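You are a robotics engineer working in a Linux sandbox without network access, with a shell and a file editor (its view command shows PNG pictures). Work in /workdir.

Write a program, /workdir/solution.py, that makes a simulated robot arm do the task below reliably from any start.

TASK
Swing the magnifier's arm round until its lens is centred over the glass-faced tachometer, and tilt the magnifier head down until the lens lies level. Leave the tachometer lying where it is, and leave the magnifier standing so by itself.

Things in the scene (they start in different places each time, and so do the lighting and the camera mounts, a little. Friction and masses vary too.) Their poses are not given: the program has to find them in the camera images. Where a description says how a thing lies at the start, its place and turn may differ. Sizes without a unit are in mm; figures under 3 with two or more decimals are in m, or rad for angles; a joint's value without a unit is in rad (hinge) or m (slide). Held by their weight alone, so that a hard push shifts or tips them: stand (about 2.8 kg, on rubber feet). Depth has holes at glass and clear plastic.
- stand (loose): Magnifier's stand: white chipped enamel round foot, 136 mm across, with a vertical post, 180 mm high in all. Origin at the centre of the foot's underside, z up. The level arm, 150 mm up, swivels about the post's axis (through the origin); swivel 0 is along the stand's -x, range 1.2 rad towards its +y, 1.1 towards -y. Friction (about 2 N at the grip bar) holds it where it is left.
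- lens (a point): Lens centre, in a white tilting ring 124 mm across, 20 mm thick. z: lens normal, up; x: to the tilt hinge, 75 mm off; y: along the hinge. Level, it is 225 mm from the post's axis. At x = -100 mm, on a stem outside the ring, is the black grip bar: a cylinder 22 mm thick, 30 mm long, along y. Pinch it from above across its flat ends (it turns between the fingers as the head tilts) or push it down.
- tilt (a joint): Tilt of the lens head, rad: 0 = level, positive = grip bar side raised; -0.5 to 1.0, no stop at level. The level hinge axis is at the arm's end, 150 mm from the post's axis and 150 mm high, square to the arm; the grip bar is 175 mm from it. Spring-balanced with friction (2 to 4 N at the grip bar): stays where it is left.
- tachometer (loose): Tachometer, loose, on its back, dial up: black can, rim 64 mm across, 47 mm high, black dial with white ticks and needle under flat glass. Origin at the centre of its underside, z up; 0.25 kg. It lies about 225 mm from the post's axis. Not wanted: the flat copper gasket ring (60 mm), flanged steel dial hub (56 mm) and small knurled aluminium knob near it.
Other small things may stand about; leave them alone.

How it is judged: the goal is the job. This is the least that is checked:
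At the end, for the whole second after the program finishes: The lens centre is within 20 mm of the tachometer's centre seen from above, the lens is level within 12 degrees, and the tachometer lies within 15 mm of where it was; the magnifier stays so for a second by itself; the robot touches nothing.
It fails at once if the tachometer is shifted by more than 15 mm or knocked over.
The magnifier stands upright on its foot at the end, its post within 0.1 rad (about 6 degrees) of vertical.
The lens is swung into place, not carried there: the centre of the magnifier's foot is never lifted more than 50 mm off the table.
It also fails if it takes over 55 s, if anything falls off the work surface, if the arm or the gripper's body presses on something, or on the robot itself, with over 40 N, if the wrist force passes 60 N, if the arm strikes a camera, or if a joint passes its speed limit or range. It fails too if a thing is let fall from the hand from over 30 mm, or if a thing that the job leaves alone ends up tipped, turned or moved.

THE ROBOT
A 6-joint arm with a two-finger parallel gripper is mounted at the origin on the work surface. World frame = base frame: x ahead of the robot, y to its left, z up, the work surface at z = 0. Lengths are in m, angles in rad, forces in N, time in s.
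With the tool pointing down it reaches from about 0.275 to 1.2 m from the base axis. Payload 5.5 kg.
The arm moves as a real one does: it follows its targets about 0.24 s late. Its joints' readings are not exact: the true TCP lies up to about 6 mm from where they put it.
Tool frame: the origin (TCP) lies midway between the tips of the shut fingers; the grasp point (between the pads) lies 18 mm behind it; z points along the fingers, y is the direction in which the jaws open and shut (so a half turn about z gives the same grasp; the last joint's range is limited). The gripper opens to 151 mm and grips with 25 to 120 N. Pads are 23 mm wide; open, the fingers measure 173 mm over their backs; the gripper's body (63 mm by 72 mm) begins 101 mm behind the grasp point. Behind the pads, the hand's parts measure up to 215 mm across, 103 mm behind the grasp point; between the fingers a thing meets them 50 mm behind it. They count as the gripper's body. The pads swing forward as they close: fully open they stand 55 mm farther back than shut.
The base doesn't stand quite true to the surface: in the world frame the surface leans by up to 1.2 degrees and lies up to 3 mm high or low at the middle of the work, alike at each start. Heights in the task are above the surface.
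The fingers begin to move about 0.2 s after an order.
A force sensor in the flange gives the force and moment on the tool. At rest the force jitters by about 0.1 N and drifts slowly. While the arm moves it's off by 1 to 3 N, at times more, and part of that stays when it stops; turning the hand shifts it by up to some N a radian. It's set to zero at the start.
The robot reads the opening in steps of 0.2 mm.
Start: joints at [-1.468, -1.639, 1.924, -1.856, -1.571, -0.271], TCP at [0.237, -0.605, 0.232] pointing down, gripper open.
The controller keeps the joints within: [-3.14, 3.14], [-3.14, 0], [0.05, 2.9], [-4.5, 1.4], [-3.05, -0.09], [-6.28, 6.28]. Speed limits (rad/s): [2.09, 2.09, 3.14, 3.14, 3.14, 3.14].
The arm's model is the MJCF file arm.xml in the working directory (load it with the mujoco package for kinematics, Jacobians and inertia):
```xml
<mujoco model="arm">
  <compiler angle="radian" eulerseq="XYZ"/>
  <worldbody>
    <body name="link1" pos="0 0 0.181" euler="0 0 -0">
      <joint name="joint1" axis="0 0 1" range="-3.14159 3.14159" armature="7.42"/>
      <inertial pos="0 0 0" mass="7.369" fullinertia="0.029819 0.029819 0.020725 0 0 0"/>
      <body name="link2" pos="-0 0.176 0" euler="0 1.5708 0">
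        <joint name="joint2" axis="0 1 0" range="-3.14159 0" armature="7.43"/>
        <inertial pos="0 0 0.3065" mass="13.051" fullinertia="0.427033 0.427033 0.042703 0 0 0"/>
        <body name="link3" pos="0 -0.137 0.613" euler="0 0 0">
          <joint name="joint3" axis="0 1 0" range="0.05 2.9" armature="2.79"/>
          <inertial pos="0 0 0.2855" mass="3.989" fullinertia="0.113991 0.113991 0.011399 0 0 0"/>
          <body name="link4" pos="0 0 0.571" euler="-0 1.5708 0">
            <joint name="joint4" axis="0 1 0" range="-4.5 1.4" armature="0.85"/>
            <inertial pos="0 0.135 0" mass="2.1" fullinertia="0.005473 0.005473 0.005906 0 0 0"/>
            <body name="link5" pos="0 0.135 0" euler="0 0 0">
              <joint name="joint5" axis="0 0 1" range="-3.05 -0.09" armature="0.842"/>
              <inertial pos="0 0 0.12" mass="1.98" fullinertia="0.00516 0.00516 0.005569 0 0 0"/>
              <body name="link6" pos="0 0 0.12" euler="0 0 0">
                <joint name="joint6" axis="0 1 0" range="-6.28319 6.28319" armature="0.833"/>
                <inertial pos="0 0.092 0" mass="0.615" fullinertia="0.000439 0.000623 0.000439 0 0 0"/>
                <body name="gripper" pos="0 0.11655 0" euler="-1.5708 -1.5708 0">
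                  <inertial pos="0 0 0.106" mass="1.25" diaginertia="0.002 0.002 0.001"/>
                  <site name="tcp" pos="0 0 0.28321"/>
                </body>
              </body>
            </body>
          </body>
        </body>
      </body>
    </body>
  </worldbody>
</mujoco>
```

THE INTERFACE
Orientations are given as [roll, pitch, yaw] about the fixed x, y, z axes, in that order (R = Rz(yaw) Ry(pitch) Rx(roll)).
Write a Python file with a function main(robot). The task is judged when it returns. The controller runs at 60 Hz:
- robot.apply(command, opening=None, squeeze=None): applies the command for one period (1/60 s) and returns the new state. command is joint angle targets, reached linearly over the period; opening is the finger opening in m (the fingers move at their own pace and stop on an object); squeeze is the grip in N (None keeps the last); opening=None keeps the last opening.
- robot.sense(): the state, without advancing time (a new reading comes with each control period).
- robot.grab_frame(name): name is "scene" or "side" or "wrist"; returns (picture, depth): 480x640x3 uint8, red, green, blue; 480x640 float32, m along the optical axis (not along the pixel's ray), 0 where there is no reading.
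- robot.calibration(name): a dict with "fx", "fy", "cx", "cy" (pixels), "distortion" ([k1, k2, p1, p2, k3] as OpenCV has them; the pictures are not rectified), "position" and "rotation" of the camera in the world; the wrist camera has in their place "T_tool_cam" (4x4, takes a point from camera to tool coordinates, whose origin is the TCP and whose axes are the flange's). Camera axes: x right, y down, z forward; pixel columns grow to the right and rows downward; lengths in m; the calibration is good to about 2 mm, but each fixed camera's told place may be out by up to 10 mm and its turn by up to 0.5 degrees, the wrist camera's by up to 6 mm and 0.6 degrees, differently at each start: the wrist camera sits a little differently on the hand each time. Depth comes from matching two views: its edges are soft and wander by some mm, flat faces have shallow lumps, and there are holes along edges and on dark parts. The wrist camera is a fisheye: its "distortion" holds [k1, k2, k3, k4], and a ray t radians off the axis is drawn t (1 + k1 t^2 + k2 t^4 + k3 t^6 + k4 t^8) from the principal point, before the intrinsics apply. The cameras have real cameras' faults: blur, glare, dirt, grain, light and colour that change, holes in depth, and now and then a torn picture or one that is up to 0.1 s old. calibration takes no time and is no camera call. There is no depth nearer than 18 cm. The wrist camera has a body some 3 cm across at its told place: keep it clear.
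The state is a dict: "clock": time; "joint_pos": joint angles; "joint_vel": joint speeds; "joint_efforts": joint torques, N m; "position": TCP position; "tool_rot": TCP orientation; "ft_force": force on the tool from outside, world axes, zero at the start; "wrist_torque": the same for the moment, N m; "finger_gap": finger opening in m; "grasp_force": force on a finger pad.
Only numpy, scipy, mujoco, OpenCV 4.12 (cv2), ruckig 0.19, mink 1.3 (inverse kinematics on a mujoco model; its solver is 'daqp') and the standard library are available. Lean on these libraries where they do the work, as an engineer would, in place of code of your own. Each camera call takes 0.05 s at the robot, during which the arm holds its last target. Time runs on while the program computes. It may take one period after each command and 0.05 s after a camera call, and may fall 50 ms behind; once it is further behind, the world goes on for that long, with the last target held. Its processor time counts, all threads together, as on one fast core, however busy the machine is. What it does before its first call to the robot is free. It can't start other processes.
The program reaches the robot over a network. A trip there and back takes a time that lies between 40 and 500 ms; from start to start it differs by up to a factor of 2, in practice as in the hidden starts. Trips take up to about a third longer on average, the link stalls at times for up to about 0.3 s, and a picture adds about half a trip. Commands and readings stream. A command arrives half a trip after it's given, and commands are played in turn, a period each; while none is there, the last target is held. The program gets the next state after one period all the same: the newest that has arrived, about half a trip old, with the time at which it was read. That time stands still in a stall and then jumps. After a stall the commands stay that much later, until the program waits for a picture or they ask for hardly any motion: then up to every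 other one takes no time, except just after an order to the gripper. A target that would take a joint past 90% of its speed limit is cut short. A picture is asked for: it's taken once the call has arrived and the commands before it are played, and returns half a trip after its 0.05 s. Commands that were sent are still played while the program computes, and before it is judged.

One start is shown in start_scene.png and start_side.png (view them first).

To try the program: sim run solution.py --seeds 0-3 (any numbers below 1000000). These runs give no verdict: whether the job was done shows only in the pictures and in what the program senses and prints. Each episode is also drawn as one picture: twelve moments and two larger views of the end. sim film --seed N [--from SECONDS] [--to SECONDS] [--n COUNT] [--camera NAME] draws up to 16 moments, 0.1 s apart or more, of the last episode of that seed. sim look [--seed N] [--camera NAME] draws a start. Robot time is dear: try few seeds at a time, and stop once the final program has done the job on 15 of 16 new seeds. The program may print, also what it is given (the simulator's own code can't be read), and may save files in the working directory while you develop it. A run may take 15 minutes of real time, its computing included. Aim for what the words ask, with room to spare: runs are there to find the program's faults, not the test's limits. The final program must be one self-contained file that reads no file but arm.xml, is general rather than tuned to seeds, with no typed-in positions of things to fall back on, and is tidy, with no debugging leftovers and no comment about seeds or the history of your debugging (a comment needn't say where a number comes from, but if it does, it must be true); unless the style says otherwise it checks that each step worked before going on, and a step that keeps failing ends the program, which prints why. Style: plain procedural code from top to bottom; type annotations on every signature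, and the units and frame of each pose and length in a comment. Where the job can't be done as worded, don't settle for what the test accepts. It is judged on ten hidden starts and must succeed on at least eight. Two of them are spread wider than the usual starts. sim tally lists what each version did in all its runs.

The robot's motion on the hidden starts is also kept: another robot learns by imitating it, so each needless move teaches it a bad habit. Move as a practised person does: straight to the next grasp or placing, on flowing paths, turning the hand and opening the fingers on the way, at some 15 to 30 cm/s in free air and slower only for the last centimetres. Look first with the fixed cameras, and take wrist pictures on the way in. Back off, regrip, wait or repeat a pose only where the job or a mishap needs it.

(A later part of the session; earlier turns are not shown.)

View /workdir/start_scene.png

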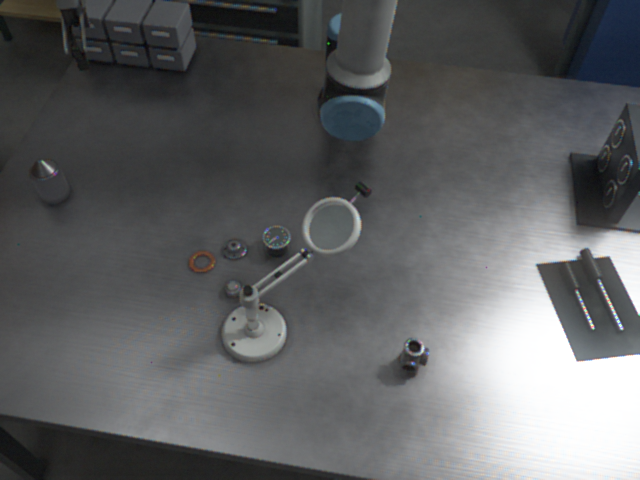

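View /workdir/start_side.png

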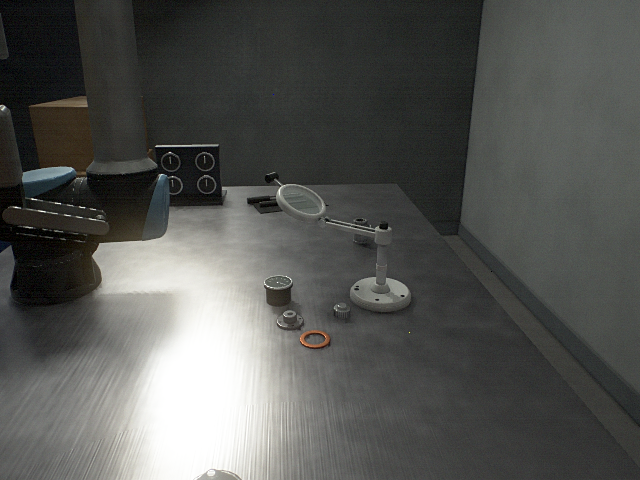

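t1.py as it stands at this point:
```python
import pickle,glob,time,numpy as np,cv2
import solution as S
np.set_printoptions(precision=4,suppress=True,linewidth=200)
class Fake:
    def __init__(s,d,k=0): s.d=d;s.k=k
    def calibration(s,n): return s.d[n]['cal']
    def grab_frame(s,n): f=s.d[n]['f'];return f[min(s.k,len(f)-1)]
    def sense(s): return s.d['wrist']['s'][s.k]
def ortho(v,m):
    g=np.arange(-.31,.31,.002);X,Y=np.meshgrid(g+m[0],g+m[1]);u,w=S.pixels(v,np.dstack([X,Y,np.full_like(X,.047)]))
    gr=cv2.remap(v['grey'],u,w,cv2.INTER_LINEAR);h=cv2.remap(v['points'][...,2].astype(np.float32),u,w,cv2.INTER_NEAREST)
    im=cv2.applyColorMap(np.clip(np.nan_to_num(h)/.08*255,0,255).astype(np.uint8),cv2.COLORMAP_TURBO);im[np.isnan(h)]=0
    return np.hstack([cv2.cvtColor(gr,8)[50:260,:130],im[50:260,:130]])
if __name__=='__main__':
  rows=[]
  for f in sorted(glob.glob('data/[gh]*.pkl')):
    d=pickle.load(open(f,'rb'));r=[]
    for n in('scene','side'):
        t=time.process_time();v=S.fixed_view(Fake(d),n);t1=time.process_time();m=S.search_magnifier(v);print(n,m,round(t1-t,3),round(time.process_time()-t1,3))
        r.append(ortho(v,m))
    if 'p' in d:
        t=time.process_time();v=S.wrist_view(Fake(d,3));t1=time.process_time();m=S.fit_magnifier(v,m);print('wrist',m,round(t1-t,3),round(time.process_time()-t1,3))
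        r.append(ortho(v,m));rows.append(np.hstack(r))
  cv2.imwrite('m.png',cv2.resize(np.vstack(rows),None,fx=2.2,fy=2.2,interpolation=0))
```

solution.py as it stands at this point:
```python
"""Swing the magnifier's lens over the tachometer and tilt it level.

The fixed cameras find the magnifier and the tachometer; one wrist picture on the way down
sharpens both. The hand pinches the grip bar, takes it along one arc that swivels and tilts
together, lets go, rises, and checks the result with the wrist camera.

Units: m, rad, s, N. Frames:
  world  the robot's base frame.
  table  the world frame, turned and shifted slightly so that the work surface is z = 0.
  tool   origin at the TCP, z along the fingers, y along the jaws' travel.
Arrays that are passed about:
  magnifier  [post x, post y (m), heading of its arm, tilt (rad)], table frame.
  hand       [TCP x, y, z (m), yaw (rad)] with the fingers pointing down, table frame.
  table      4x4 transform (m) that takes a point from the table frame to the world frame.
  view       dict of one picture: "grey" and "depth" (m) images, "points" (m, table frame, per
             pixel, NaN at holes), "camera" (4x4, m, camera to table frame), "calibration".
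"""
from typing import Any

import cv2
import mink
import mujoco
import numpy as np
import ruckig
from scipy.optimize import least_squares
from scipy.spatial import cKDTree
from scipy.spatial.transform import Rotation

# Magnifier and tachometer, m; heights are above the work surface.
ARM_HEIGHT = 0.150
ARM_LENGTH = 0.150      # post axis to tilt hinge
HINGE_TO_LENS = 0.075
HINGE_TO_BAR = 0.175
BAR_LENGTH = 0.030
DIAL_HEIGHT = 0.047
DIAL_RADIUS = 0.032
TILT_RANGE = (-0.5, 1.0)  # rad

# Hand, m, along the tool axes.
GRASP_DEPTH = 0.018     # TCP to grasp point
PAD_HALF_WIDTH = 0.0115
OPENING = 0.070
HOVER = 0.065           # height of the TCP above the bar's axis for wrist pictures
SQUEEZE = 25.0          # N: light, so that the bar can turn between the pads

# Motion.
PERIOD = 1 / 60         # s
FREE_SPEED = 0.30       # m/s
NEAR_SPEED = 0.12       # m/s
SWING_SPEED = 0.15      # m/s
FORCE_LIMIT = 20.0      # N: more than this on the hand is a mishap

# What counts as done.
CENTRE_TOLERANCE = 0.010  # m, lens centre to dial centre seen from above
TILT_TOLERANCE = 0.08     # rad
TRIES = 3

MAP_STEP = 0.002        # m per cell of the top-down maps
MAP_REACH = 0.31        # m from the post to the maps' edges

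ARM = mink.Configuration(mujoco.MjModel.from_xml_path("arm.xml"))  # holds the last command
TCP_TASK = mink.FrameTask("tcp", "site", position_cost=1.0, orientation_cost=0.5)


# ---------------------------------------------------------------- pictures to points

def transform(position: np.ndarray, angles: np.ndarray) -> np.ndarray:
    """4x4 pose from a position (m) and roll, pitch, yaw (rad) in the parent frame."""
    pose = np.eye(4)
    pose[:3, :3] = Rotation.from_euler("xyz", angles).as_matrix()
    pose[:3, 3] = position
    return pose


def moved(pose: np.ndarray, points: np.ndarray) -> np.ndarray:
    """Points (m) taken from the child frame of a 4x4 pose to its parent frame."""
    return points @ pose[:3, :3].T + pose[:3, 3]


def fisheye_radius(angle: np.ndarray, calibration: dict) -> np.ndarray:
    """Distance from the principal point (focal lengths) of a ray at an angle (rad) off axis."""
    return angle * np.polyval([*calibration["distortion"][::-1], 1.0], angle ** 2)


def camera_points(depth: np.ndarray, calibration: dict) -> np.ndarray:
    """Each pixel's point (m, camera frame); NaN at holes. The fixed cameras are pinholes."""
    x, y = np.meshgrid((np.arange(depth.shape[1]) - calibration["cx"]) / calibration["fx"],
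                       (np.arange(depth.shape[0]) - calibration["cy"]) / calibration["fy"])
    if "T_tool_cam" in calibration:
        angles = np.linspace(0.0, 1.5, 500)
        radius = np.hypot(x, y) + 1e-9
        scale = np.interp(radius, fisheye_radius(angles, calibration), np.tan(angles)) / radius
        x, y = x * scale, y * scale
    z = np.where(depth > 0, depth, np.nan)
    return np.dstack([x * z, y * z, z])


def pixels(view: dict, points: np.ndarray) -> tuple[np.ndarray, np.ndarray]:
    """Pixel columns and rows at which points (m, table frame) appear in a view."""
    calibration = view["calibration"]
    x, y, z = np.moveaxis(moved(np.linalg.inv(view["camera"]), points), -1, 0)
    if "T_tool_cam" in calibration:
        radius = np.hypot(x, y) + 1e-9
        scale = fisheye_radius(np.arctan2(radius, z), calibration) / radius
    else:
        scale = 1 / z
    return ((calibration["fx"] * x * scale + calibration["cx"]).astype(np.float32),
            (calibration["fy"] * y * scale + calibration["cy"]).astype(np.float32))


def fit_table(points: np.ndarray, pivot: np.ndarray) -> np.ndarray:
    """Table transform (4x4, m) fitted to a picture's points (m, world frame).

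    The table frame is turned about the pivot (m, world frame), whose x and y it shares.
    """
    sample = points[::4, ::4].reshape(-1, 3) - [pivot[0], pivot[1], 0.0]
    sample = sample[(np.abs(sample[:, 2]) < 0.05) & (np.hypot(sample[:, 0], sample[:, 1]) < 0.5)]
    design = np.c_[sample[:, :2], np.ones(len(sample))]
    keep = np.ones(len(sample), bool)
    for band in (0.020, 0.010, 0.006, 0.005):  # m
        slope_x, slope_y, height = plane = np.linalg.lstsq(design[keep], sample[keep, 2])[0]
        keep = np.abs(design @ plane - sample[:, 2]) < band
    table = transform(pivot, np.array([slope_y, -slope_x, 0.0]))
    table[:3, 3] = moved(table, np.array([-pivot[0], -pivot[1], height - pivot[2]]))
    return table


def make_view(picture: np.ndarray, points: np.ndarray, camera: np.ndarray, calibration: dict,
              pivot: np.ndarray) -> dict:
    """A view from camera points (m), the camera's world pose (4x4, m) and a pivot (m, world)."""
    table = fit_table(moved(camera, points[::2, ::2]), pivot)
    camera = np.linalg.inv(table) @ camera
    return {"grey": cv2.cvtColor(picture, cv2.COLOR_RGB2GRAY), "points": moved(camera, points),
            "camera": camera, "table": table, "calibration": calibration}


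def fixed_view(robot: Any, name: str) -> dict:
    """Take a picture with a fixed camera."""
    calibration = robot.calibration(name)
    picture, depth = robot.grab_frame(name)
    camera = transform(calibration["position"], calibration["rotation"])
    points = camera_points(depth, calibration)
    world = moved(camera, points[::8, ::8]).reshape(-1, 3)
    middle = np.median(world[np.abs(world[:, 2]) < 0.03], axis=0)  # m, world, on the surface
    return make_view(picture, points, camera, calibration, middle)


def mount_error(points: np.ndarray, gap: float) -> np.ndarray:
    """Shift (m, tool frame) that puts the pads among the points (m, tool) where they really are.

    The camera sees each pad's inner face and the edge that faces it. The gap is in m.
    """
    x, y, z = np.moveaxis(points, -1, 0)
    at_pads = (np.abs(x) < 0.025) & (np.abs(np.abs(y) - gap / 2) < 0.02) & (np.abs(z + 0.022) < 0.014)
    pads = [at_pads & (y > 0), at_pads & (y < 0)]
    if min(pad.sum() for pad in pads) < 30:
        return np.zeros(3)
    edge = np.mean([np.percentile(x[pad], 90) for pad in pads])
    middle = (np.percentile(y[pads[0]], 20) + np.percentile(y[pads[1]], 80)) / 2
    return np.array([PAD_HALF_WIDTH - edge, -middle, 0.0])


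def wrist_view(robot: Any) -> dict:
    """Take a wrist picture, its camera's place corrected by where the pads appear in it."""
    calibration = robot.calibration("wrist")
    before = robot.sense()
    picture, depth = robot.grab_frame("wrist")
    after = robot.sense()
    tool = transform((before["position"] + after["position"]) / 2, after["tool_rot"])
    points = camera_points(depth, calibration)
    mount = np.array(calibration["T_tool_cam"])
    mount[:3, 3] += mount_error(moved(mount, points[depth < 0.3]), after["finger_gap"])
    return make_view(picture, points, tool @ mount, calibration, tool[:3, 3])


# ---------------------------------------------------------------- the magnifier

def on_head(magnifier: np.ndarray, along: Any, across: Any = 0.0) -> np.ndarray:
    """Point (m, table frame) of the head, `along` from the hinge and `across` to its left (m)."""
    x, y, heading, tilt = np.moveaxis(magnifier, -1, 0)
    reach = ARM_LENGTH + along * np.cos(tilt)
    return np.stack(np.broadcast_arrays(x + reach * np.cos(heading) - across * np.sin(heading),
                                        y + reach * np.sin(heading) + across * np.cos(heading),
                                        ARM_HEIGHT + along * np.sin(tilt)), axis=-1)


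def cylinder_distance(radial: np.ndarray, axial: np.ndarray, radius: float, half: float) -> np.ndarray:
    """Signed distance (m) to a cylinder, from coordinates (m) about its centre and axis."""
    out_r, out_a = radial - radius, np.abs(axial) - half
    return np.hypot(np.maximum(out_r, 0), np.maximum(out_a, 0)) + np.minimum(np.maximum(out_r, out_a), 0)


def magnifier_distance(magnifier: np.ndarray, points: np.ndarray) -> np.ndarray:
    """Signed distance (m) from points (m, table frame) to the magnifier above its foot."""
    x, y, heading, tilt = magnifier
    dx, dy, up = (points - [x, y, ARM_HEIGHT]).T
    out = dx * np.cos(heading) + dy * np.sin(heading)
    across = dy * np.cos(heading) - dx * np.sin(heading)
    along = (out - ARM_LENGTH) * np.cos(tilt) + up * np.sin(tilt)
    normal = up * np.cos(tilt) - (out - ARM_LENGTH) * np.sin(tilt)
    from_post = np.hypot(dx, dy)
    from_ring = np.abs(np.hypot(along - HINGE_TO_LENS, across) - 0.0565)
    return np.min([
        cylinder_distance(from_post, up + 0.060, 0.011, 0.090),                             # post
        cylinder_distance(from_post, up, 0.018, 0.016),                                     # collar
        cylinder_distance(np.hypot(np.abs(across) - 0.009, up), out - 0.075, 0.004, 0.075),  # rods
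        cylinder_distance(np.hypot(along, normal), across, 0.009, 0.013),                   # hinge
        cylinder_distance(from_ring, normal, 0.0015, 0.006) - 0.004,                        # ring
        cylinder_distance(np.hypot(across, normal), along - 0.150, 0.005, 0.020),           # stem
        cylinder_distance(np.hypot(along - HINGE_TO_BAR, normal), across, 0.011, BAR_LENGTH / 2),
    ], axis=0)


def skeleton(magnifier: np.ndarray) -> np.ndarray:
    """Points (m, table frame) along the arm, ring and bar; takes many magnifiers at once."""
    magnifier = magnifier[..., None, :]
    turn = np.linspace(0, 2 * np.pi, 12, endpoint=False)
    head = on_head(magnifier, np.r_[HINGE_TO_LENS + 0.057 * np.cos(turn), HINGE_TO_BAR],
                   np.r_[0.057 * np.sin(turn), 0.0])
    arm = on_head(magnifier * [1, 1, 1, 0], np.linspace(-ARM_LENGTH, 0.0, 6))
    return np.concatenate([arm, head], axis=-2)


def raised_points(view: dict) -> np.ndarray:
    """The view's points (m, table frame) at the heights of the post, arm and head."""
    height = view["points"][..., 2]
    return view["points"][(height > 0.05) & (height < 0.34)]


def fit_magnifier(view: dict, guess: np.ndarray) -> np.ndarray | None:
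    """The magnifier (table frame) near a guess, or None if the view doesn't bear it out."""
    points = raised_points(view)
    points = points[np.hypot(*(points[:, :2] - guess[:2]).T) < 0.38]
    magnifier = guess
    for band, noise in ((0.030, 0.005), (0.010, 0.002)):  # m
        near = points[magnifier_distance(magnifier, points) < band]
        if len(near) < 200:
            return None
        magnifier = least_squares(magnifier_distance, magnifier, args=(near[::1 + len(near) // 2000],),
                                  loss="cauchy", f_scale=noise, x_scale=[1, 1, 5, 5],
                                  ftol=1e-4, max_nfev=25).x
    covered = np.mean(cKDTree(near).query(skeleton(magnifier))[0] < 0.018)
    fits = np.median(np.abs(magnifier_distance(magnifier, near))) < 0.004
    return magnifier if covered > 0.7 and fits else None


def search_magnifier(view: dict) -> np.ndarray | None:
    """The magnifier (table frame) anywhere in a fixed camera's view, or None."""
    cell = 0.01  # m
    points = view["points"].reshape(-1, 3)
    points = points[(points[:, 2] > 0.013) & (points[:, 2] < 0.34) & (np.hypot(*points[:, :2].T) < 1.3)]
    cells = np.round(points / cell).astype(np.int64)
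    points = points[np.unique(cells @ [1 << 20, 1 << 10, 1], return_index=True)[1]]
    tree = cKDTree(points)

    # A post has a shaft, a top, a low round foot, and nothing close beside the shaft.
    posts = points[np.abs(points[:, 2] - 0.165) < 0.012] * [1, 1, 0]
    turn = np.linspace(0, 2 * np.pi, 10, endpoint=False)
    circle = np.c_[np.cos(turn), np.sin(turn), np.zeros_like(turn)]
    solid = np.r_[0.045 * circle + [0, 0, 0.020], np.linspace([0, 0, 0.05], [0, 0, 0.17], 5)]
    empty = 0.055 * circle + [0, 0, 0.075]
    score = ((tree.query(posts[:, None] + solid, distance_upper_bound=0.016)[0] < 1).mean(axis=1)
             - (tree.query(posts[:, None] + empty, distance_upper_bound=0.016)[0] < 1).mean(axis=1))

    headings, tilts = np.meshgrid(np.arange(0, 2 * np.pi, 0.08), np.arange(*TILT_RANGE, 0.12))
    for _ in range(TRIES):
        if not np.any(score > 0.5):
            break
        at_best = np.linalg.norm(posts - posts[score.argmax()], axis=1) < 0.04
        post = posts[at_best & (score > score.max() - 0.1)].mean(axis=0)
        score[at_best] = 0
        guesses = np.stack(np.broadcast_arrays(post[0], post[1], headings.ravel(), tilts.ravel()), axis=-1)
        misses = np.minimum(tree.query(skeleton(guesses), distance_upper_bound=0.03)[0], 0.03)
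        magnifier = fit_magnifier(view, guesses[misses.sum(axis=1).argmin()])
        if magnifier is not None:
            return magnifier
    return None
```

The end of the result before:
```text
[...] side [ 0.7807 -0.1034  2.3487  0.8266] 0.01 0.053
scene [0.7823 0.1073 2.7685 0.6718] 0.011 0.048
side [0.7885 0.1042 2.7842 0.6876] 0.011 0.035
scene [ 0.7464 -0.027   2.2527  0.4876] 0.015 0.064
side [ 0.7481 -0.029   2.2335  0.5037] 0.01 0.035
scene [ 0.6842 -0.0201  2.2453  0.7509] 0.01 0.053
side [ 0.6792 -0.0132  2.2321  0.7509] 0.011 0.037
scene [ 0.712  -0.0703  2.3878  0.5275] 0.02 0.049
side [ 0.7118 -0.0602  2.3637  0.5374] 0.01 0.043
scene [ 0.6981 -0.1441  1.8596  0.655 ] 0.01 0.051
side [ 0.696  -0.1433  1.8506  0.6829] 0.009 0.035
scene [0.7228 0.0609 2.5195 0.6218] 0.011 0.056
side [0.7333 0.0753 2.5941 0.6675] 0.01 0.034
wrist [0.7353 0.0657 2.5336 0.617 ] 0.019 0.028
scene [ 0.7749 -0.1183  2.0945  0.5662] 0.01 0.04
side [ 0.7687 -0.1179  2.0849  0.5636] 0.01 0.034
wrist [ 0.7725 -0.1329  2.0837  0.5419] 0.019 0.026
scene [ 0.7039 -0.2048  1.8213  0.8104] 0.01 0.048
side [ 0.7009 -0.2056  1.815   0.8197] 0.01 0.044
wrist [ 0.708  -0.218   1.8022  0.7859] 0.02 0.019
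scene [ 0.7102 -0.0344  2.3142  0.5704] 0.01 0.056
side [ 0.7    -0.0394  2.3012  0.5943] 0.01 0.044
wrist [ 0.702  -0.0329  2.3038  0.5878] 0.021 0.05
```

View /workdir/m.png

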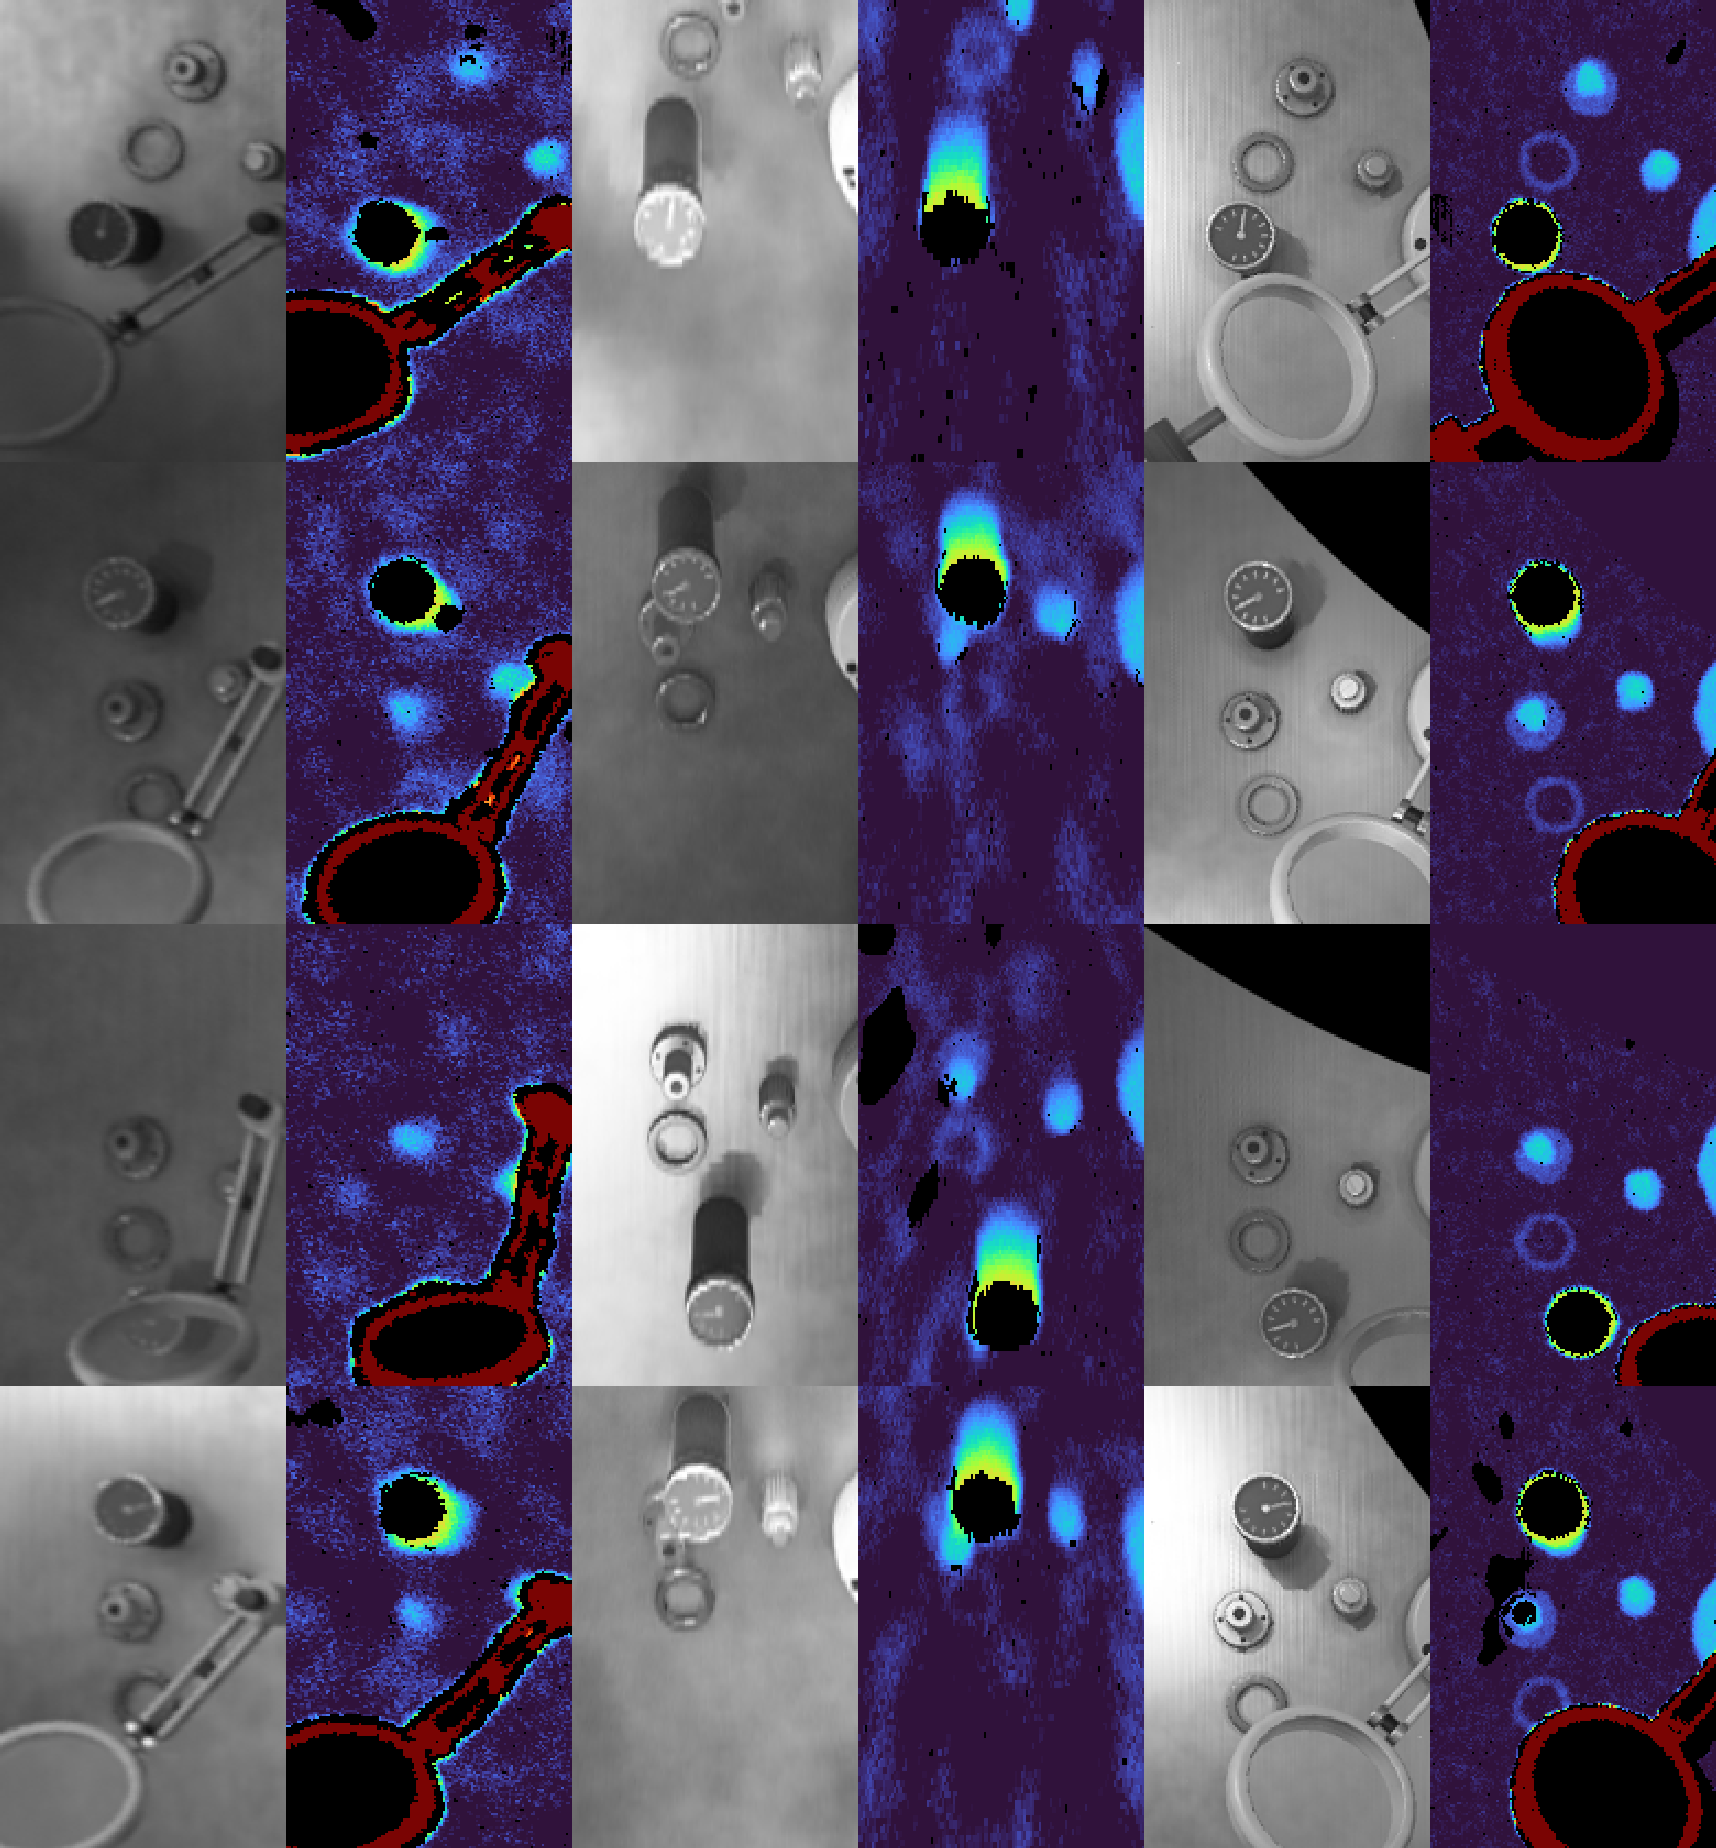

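```bash
cd /workdir; python - <<'E'
s=open('solution.py').read()
s=s.replace('''    before = robot.sense()
    picture, depth = robot.grab_frame("wrist")
    after = robot.sense()
    tool = transform((before["position"] + after["position"]) / 2, after["tool_rot"])
''','''    picture, depth = robot.grab_frame("wrist")
    state = robot.sense()
    tool = transform(state["position"], state["tool_rot"])
''').replace('after["finger_gap"]','state["finger_gap"]')
s=s.replace('''    covered = np.mean(cKDTree(near).query(skeleton(magnifier))[0] < 0.018)
''','''    expected = skeleton(magnifier)
    in_picture = np.isfinite(sample(view, np.zeros(view["grey"].shape), expected[None])[0])
    covered = np.sum(cKDTree(near).query(expected)[0] < 0.018) / max(in_picture.sum(), 12)
''')
s=s.replace('''def fit_table(''','''def sample(view: dict, image: np.ndarray, points: np.ndarray) -> np.ndarray:
    """An image of the view, read where a 2-D grid of points (m, table frame) appears; NaN outside."""
    return cv2.remap(image.astype(np.float32), *pixels(view, points), cv2.INTER_LINEAR, borderValue=np.nan)


def fit_table(''')
s=s.replace('''    sample = points[::4, ::4].reshape(-1, 3) - [pivot[0], pivot[1], 0.0]
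    sample = sample[(np.abs(sample[:, 2]) < 0.05) & (np.hypot(sample[:, 0], sample[:, 1]) < 0.5)]
    design = np.c_[sample[:, :2], np.ones(len(sample))]
    keep = np.ones(len(sample), bool)
''','''    low = points.reshape(-1, 3) - [pivot[0], pivot[1], 0.0]
    low = low[(np.abs(low[:, 2]) < 0.05) & (np.hypot(low[:, 0], low[:, 1]) < 0.5)]
    design = np.c_[low[:, :2], np.ones(len(low))]
    keep = np.ones(len(low), bool)
''').replace('sample[keep, 2]','low[keep, 2]').replace('plane - sample[:, 2]','plane - low[:, 2]').replace('points[::2, ::2]','points[::6, ::6]')
s=s.replace('OPENING = 0.070','OPENING = 0.060')
s=s.replace('''"grey" and "depth" (m) images, "points" (m, table frame, per
             pixel, NaN at holes), "camera" (4x4, m, camera to table frame), "calibration".''','''"grey", "points" (m, table frame, per pixel, NaN at holes),
             "camera" (4x4, m, camera to table frame), "table" and "calibration".''')
s+='''

# ---------------------------------------------------------------- the tachometer

def dial_plane(centre: np.ndarray, reach: float, step: float) -> np.ndarray:
    """Square grid of points (m, table frame) at the dial's height, `reach` (m) about a centre."""
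    ticks = step * np.arange(-round(reach / step), round(reach / step) + 1)
    x, y = np.meshgrid(centre[0] + ticks, centre[1] + ticks)
    return np.dstack([x, y, np.full_like(x, DIAL_HEIGHT)])


def ring_mean(image: np.ndarray, inner: float, outer: float, step: float) -> np.ndarray:
    """Mean of a top-down image (cells of `step`, m) between two radii (m) about each cell."""
    radius = np.linalg.norm(dial_plane(np.zeros(2), outer, step)[..., :2], axis=-1)
    kernel = ((radius >= inner) & (radius <= outer)).astype(np.float32)
    return cv2.filter2D(image.astype(np.float32), -1, kernel / kernel.sum())


def dial_scores(view: dict, magnifier: np.ndarray) -> np.ndarray:
    """Top-down map about the post, 0 to 1: a round hole in the depth (glass) on top of a can."""
    grid = dial_plane(magnifier, MAP_REACH, MAP_STEP)
    height = view["points"][..., 2]
    hole = np.nan_to_num(sample(view, np.isnan(height), grid))
    can = np.nan_to_num(sample(view, (height > 0.025) & (height < 0.060), grid))
    glass = ring_mean(hole, 0.0, 0.027, MAP_STEP)
    closed = 1 - ring_mean(hole, 0.033, 0.040, MAP_STEP)
    raised = np.minimum(ring_mean(can, 0.028, 0.040, MAP_STEP) / 0.2, 1.0)
    return glass ** 2 * closed * raised


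def fit_bezel(view: dict, guess: np.ndarray) -> np.ndarray:
    """Centre (m, table frame) of the dial's thin bright bezel, within 8 mm of a guess."""
    step = 0.001  # m
    grid = dial_plane(guess, DIAL_RADIUS + 0.016, step)
    grey = cv2.GaussianBlur(np.nan_to_num(sample(view, view["grey"], grid)), (0, 0), 1.0)
    ridges = cv2.morphologyEx(grey, cv2.MORPH_TOPHAT, cv2.getStructuringElement(cv2.MORPH_ELLIPSE, (9, 9)))
    match = ring_mean(np.sqrt(ridges), DIAL_RADIUS - 0.003, DIAL_RADIUS, step)
    match[np.linalg.norm(grid[..., :2] - guess, axis=-1) > 0.008] = 0
    return grid[..., :2].reshape(-1, 2)[match.argmax()]


def find_dial(sightings: list[tuple[dict, np.ndarray]]) -> np.ndarray | None:
    """The dial's centre from the post's axis (m, table axes), or None, given (view, magnifier) pairs.

    Measuring from the post within each view cancels the errors in the cameras' places. All views
    vote for the place; the last view that sees the dial well measures it.
    """
    offsets = dial_plane(np.zeros(2), MAP_REACH, MAP_STEP)[..., :2]
    in_reach = np.abs(np.linalg.norm(offsets, axis=-1) - ARM_LENGTH - HINGE_TO_LENS) < 0.04
    maps = [dial_scores(view, magnifier) * in_reach for view, magnifier in sightings]
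    votes = sum(cv2.dilate(scores, np.ones((5, 5))) for scores in maps)
    near = np.linalg.norm(offsets - offsets.reshape(-1, 2)[votes.argmax()], axis=-1) < 0.015
    for (view, magnifier), scores in zip(sightings[::-1], maps[::-1]):
        if scores[near].max() > 0.45:
            return fit_bezel(view, magnifier[:2] + offsets[near][scores[near].argmax()]) - magnifier[:2]
    return None


# ---------------------------------------------------------------- motion

def wrapped(angle: float) -> float:
    """The same angle (rad) between -pi and pi."""
    return (angle + np.pi) % (2 * np.pi) - np.pi


def hand_at_bar(magnifier: np.ndarray, above: float) -> np.ndarray:
    """Hand (table frame) with its TCP `above` (m) the bar's axis and its camera towards the post."""
    position = on_head(magnifier, HINGE_TO_BAR) + [0.0, 0.0, above]
    return np.concatenate([position, magnifier[..., 2:3] - np.pi], axis=-1)


def commanded_hand(table: np.ndarray) -> np.ndarray:
    """The hand (table frame) that was last commanded."""
    pose = np.linalg.inv(table) @ ARM.get_transform_frame_to_world("tcp", "site").as_matrix()
    return np.r_[pose[:3, 3], np.arctan2(pose[1, 0], pose[0, 0])]


def curve_to(goal: np.ndarray, table: np.ndarray, drop: float) -> np.ndarray:
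    """Smooth path of hands (table frame) to a goal, which it meets straight down over `drop` (m)."""
    start = commanded_hand(table)
    goal = np.r_[goal[:3], start[3] + wrapped(goal[3] - start[3])]
    over = goal + [0.0, 0.0, drop, 0.0]
    lead = start + 0.3 * (over - start)
    lead[2] = max(lead[2], over[2])
    t = np.linspace(0, 1, 400)[:, None]
    return ((1 - t) ** 4 * start + 4 * t * (1 - t) ** 3 * lead + 6 * t ** 2 * (1 - t) ** 2 * over
            + 4 * t ** 3 * (1 - t) * (over + goal) / 2 + t ** 4 * goal)


def follow(robot: Any, path: np.ndarray, table: np.ndarray, speed: float, opening: float | None = None) -> bool:
    """Run along a path of hands (table frame) at a speed (m/s); False if a force stopped it."""
    steps = np.linalg.norm(np.diff(path, axis=0) * [1, 1, 1, 0.15], axis=1)  # m; yaw counts 0.15 m/rad
    distance = np.r_[0.0, np.cumsum(steps)]
    limits = ruckig.InputParameter(1)
    limits.target_position = [distance[-1]]
    limits.max_velocity, limits.max_acceleration, limits.max_jerk = [speed], [0.6], [3.0]
    timing = ruckig.Trajectory(1)
    ruckig.Ruckig(1).calculate(limits, timing)

    # A new table estimate leans a little differently: the hand eases into its new upright.
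    pose = ARM.get_transform_frame_to_world("tcp", "site").as_matrix()
    upright = table @ transform(path[0, :3], np.array([np.pi, 0.0, path[0, 3]]))
    lean = Rotation.from_matrix(pose[:3, :3] @ upright[:3, :3].T).as_rotvec()  # rad, world frame
    at_rest = robot.sense()["ft_force"]
    for time in np.arange(PERIOD, timing.duration + PERIOD, PERIOD):
        gone = timing.at_time(min(time, timing.duration))[0][0]
        x, y, z, yaw = (np.interp(gone, distance, column) for column in path.T)
        pose = table @ transform(np.array([x, y, z]), np.array([np.pi, 0.0, yaw]))
        pose[:3, :3] = Rotation.from_rotvec(lean * (1 - gone / distance[-1])).as_matrix() @ pose[:3, :3]
        TCP_TASK.set_target(mink.SE3.from_matrix(pose))
        for _ in range(2):
            ARM.integrate_inplace(mink.solve_ik(ARM, [TCP_TASK], PERIOD, "daqp", damping=1e-9), PERIOD)
        state = robot.apply(ARM.q, opening)
        if np.linalg.norm(state["ft_force"] - at_rest) > FORCE_LIMIT:
            return False
    return True


def hold(robot: Any, duration: float) -> None:
    """Keep the last target for a time (s), while the arm catches up with it."""
    for _ in range(round(duration / PERIOD)):
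        robot.apply(ARM.q)


def pinch(robot: Any) -> bool:
    """Close the fingers; True if they hold something as long as the bar."""
    for _ in range(round(3.0 / PERIOD)):
        state = robot.apply(ARM.q, 0.0, SQUEEZE)
        if state["grasp_force"] > 0.6 * SQUEEZE and state["finger_gap"] < BAR_LENGTH + 0.004:
            return state["finger_gap"] > BAR_LENGTH - 0.004
    return False


def let_go(robot: Any) -> bool:
    """Open the fingers; True as soon as they are clear of the bar's ends."""
    for _ in range(round(3.0 / PERIOD)):
        if robot.apply(ARM.q, OPENING)["finger_gap"] > BAR_LENGTH + 0.008:
            return True
    return False


# ---------------------------------------------------------------- the job

def survey(robot: Any) -> list[tuple[dict, np.ndarray]]:
    """(view, magnifier) from each fixed camera that finds it; empty unless the dial is seen too."""
    for _ in range(TRIES):
        views = [fixed_view(robot, name) for name in ("side", "scene")]
        sightings = [(view, found) for view in views if (found := search_magnifier(view)) is not None]
        if sightings and find_dial(sightings) is not None:
            return sightings
    return []


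def look_down(robot: Any, guess: np.ndarray) -> tuple[dict, np.ndarray] | None:
    """Wrist view and the magnifier (table frame) fitted in it near a guess, or None."""
    hold(robot, 0.15)
    for _ in range(TRIES):
        view = wrist_view(robot)
        magnifier = fit_magnifier(view, guess)
        if magnifier is not None:
            return view, magnifier
    return None


def swing(robot: Any, magnifier: np.ndarray, dial: np.ndarray, table: np.ndarray) -> np.ndarray | None:
    """From above the bar: pinch it, bring the lens level over the dial (m, table frame), let go, rise.

    Returns the magnifier (table frame) as it should now stand, or None if the fingers stay shut.
    """
    towards = dial - magnifier[:2]
    turn = wrapped(np.arctan2(towards[1], towards[0]) - magnifier[2])
    stages = np.linspace(magnifier, np.r_[magnifier[:2], magnifier[2] + turn, 0.0], 200)
    arc = hand_at_bar(stages, -GRASP_DEPTH)

    if not follow(robot, curve_to(arc[0], table, 0.05), table, NEAR_SPEED):
        print("The hand met something on its way down to the bar.")
    elif not pinch(robot):
        print("The fingers did not close on the bar.")
    else:
        if not follow(robot, arc, table, SWING_SPEED):
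            print("The magnifier resisted the swing.")
        hold(robot, 0.15)
        magnifier = stages[np.linalg.norm(arc[:, :3] - commanded_hand(table)[:3], axis=1).argmin()]

    if not let_go(robot):
        return None
    here = commanded_hand(table)
    clear = np.r_[here[:2], hand_at_bar(magnifier, HOVER)[2], here[3]]
    follow(robot, np.array([here, clear]), table, FREE_SPEED)
    return magnifier


def main(robot: Any) -> None:
    """Do the job, or print why it was given up."""
    ARM.update(robot.sense()["joint_pos"])

    sightings = survey(robot)
    if not sightings:
        print("Stopped: the fixed cameras do not find the magnifier and the tachometer.")
        return
    view, magnifier = sightings[-1]

    path = curve_to(hand_at_bar(magnifier, HOVER), view["table"], 0.08)
    if not follow(robot, path, view["table"], FREE_SPEED, OPENING):
        print("Stopped: the hand met something on its way to the magnifier.")
        return

    dial = None  # m, table frame
    for swings in range(TRIES + 1):
        sighting = look_down(robot, magnifier)
        if sighting is None:
            print("Stopped: the wrist camera does not find the magnifier.")
            return
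        view, magnifier = sighting
        if dial is None:
            offset = find_dial([*sightings, sighting])
            if offset is None:
                print("Stopped: the cameras do not agree on where the tachometer is.")
                return
            dial = magnifier[:2] + offset

        miss = np.linalg.norm(on_head(magnifier, HINGE_TO_LENS)[:2] - dial)
        result = f"the lens is {1000 * miss:.0f} mm off the dial and {np.degrees(magnifier[3]):.1f} degrees off level"
        if miss < CENTRE_TOLERANCE and abs(magnifier[3]) < TILT_TOLERANCE:
            print(f"Done: {result}.")
            return
        if swings == TRIES:
            print(f"Stopped: after {TRIES} swings {result}.")
            return

        magnifier = swing(robot, magnifier, dial, view["table"])
        if magnifier is None:
            print("Stopped: the fingers do not open.")
            return
'''
open('solution.py','w').write(s)
E
cat > t2.py <<'E'
from t1 import *
for f in sorted(glob.glob('data/[gh]*.pkl')):
    d=pickle.load(open(f,'rb'));sg=[]
    for n in('side','scene'):
        v=S.fixed_view(Fake(d),n);sg.append((v,S.search_magnifier(v)))
    if 'p' in d:
        v=S.wrist_view(Fake(d,3));sg.append((v,S.fit_magnifier(v,sg[-1][1])))
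    off=S.dial_plane(np.zeros(2),S.MAP_REACH,S.MAP_STEP)[...,:2]
    t=time.process_time();o=S.find_dial(sg);print(o,np.linalg.norm(o).round(4),round(time.process_time()-t,3))
    for v,m in sg:
        sc=S.dial_scores(v,m);near=np.linalg.norm(off-o,axis=-1)<.02;g=off[near][sc[near].argmax()]
        print('   ',sc[near].max().round(2),sc[np.linalg.norm(off-o,axis=-1)>.05].max().round(2),((g-o)*1e3).round(1),((S.fit_bezel(v,m[:2]+g)-m[:2]-o)*1e3).round(1))
E
OMP_NUM_THREADS=1 OPENBLAS_NUM_THREADS=1 python t2.py
```

```text
[-0.202  0.093] 0.2224 0.054
    0.92 0.21 [-4.  1.] [-3.  1.]
    0.97 0.16 [-2. -1.] [0. 0.]
[-0.199 -0.106] 0.2255 0.052
    0.93 0.16 [-1. -4.] [ 0. -7.]
    0.98 0.06 [-1.  0.] [0. 0.]
[-0.189 -0.125] 0.2266 0.052
    0.91 0.41 [ 5. -3.] [ 2. -4.]
    0.89 0.08 [ 1. -1.] [0. 0.]
[-0.22 -0.03] 0.222 0.052
    0.85 0.25 [ 4. -4.] [ 3. -4.]
    0.95 0.06 [-0.  0.] [0. 0.]
[-0.22  -0.024] 0.2213 0.053
    0.73 0.03 [4. 0.] [ 2. -4.]
    0.93 0.07 [4. 0.] [0. 0.]
[-0.209 -0.089] 0.2272 0.051
    0.89 0.12 [-1. -1.] [-2. -3.]
    0.86 0.08 [ 1. -1.] [0. 0.]
[-0.219 -0.033] 0.2215 0.052
    0.88 0.05 [-3.  3.] [-3. -1.]
    0.96 0.12 [ 1. -1.] [0. 0.]
[-0.22   0.007] 0.2201 0.052
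    0.87 0.03 [-2. -5.] [-1. -7.]
    0.95 0.04 [-2. -1.] [0. 0.]
[-0.224  0.002] 0.224 0.08
    0.85 0.03 [ 2. -4.] [ 2. -8.]
    0.96 0.14 [ 2. -2.] [ 2. -2.]
    0.91 0.1 [-0. -0.] [0. 0.]
[-0.208 -0.09 ] 0.2266 0.082
    0.94 0.09 [-0. -4.] [ 0. -7.]
    0.95 0.15 [ 2. -4.] [ 4. -3.]
    0.92 0.08 [-0.  0.] [0. 0.]
[-0.176  0.151] 0.2319 0.073
    0.89 0.04 [-2. -5.] [-2. -5.]
    0.03 0.15 [ 0. -9.] [ 1. -2.]
    0.96 0.06 [0. 1.] [0. 0.]
[-0.202 -0.102] 0.2263 0.074
    0.92 0.06 [6. 2.] [ 5. -3.]
    0.95 0.04 [4. 2.] [4. 2.]
    0.93 0.08 [2. 0.] [0. 0.]
```

```bash
cd /workdir; python - <<'E'
s=open('solution.py').read()
old=s[s.index("        miss = np.linalg.norm(on_head"):s.index("        if swings == TRIES")]
s=s.replace(old,'''        miss = np.linalg.norm(on_head(magnifier, HINGE_TO_LENS)[:2] - dial)  # m
        result = f"the lens is {1000 * miss:.0f} mm off the dial and {np.degrees(magnifier[3]):.1f} degrees off level"
        if abs(turn_to(magnifier, dial)) < SWIVEL_TOLERANCE and abs(magnifier[3]) < TILT_TOLERANCE:
            print(f"Done: {result}." if miss < MISS_LIMIT else f"Stopped: {result}; no swing brings it nearer.")
            return
''')
s=s.replace('''    towards = dial - magnifier[:2]
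    turn = wrapped(np.arctan2(towards[1], towards[0]) - magnifier[2])
    stages = np.linspace(magnifier, np.r_[magnifier[:2], magnifier[2] + turn, 0.0], 200)
''','''    stages = np.linspace(magnifier, np.r_[magnifier[:2], magnifier[2] + turn_to(magnifier, dial), 0.0], 200)
''')
s=s.replace('''def swing(''','''def turn_to(magnifier: np.ndarray, dial: np.ndarray) -> float:
    """Swivel (rad) that points the magnifier's arm at the dial (m, table frame)."""
    x, y = dial - magnifier[:2]
    return wrapped(np.arctan2(y, x) - magnifier[2])


def swing(''')
s=s.replace('''CENTRE_TOLERANCE = 0.010  # m, lens centre to dial centre seen from above
TILT_TOLERANCE = 0.08     # rad
''','''SWIVEL_TOLERANCE = 0.04  # rad: 9 mm at the lens
TILT_TOLERANCE = 0.08    # rad
MISS_LIMIT = 0.020       # m, lens centre to dial centre seen from above
''')
open('solution.py','w').write(s)
E
cat > tail.py <<'E'

_main=main
def main(robot):
    import pickle,time
    log=[];frames=[]
    class R:
        def apply(s,q,opening=None,squeeze=None):
            st=robot.apply(q,opening,squeeze);log.append((np.array(q),opening,st));return st
        def sense(s): return robot.sense()
        def calibration(s,n): return robot.calibration(n)
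        def grab_frame(s,n):
            f=robot.grab_frame(n);frames.append((n,f,robot.sense(),robot.calibration(n)));return f
    r=R();_main(r);print('end',robot.sense()['clock']);n=len(frames)
    r.grab_frame('side');r.grab_frame('scene')
    name=f'data/r{time.time_ns()}.pkl';print(name)
    pickle.dump(dict(log=log,frames=frames,n=n),open(name,'wb'))
E
cat solution.py tail.py > dev.py; sim run dev.py --seeds 12-15
```

```text
seed 12: ran (18.05 s, 0.29 s of it while the program computed)
  peaks (forces smoothed over 0.04 s; joint_speed as a share of its limit): {'wrist_N': 13.7, 'joint_speed': 0.31}
  printed:
    Stopped: the lens is 53 mm off the dial and 1.0 degrees off level; no swing brings it nearer.
    end 16.4833
    data/r1799218720477027226.pkl
seed 13: ran (16.38 s, 0.27 s of it while the program computed)
  peaks (forces smoothed over 0.04 s; joint_speed as a share of its limit): {'wrist_N': 15.5, 'joint_speed': 0.31}
  printed:
    Stopped: the lens is 25 mm off the dial and 0.4 degrees off level; no swing brings it nearer.
    end 14.8083
    data/r1799218717464789674.pkl
seed 14: ran (12.62 s, 0.21 s of it while the program computed)
  peaks (forces smoothed over 0.04 s; joint_speed as a share of its limit): {'wrist_N': 25.52, 'joint_speed': 0.34}
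  printed:
    Done: the lens is 8 mm off the dial and 2.0 degrees off level.
    end 11.0833
    data/r1799218713983309353.pkl
seed 15: ran (18.02 s, 0.37 s of it while the program computed)
  peaks (forces smoothed over 0.04 s; joint_speed as a share of its limit): {'wrist_N': 11.92, 'joint_speed': 0.33}
  printed:
    Stopped: the lens is 27 mm off the dial and 0.2 degrees off level; no swing brings it nearer.
    end 16.4667
    data/r1799218718536605768.pkl
seed 12 drawn, picture: /workdir/pics/film_20_12.png
seed 13 drawn, picture: /workdir/pics/film_20_13.png
seed 14 drawn, picture: /workdir/pics/film_20_14.png
seed 15 drawn, picture: /workdir/pics/film_20_15.png
4 run
```

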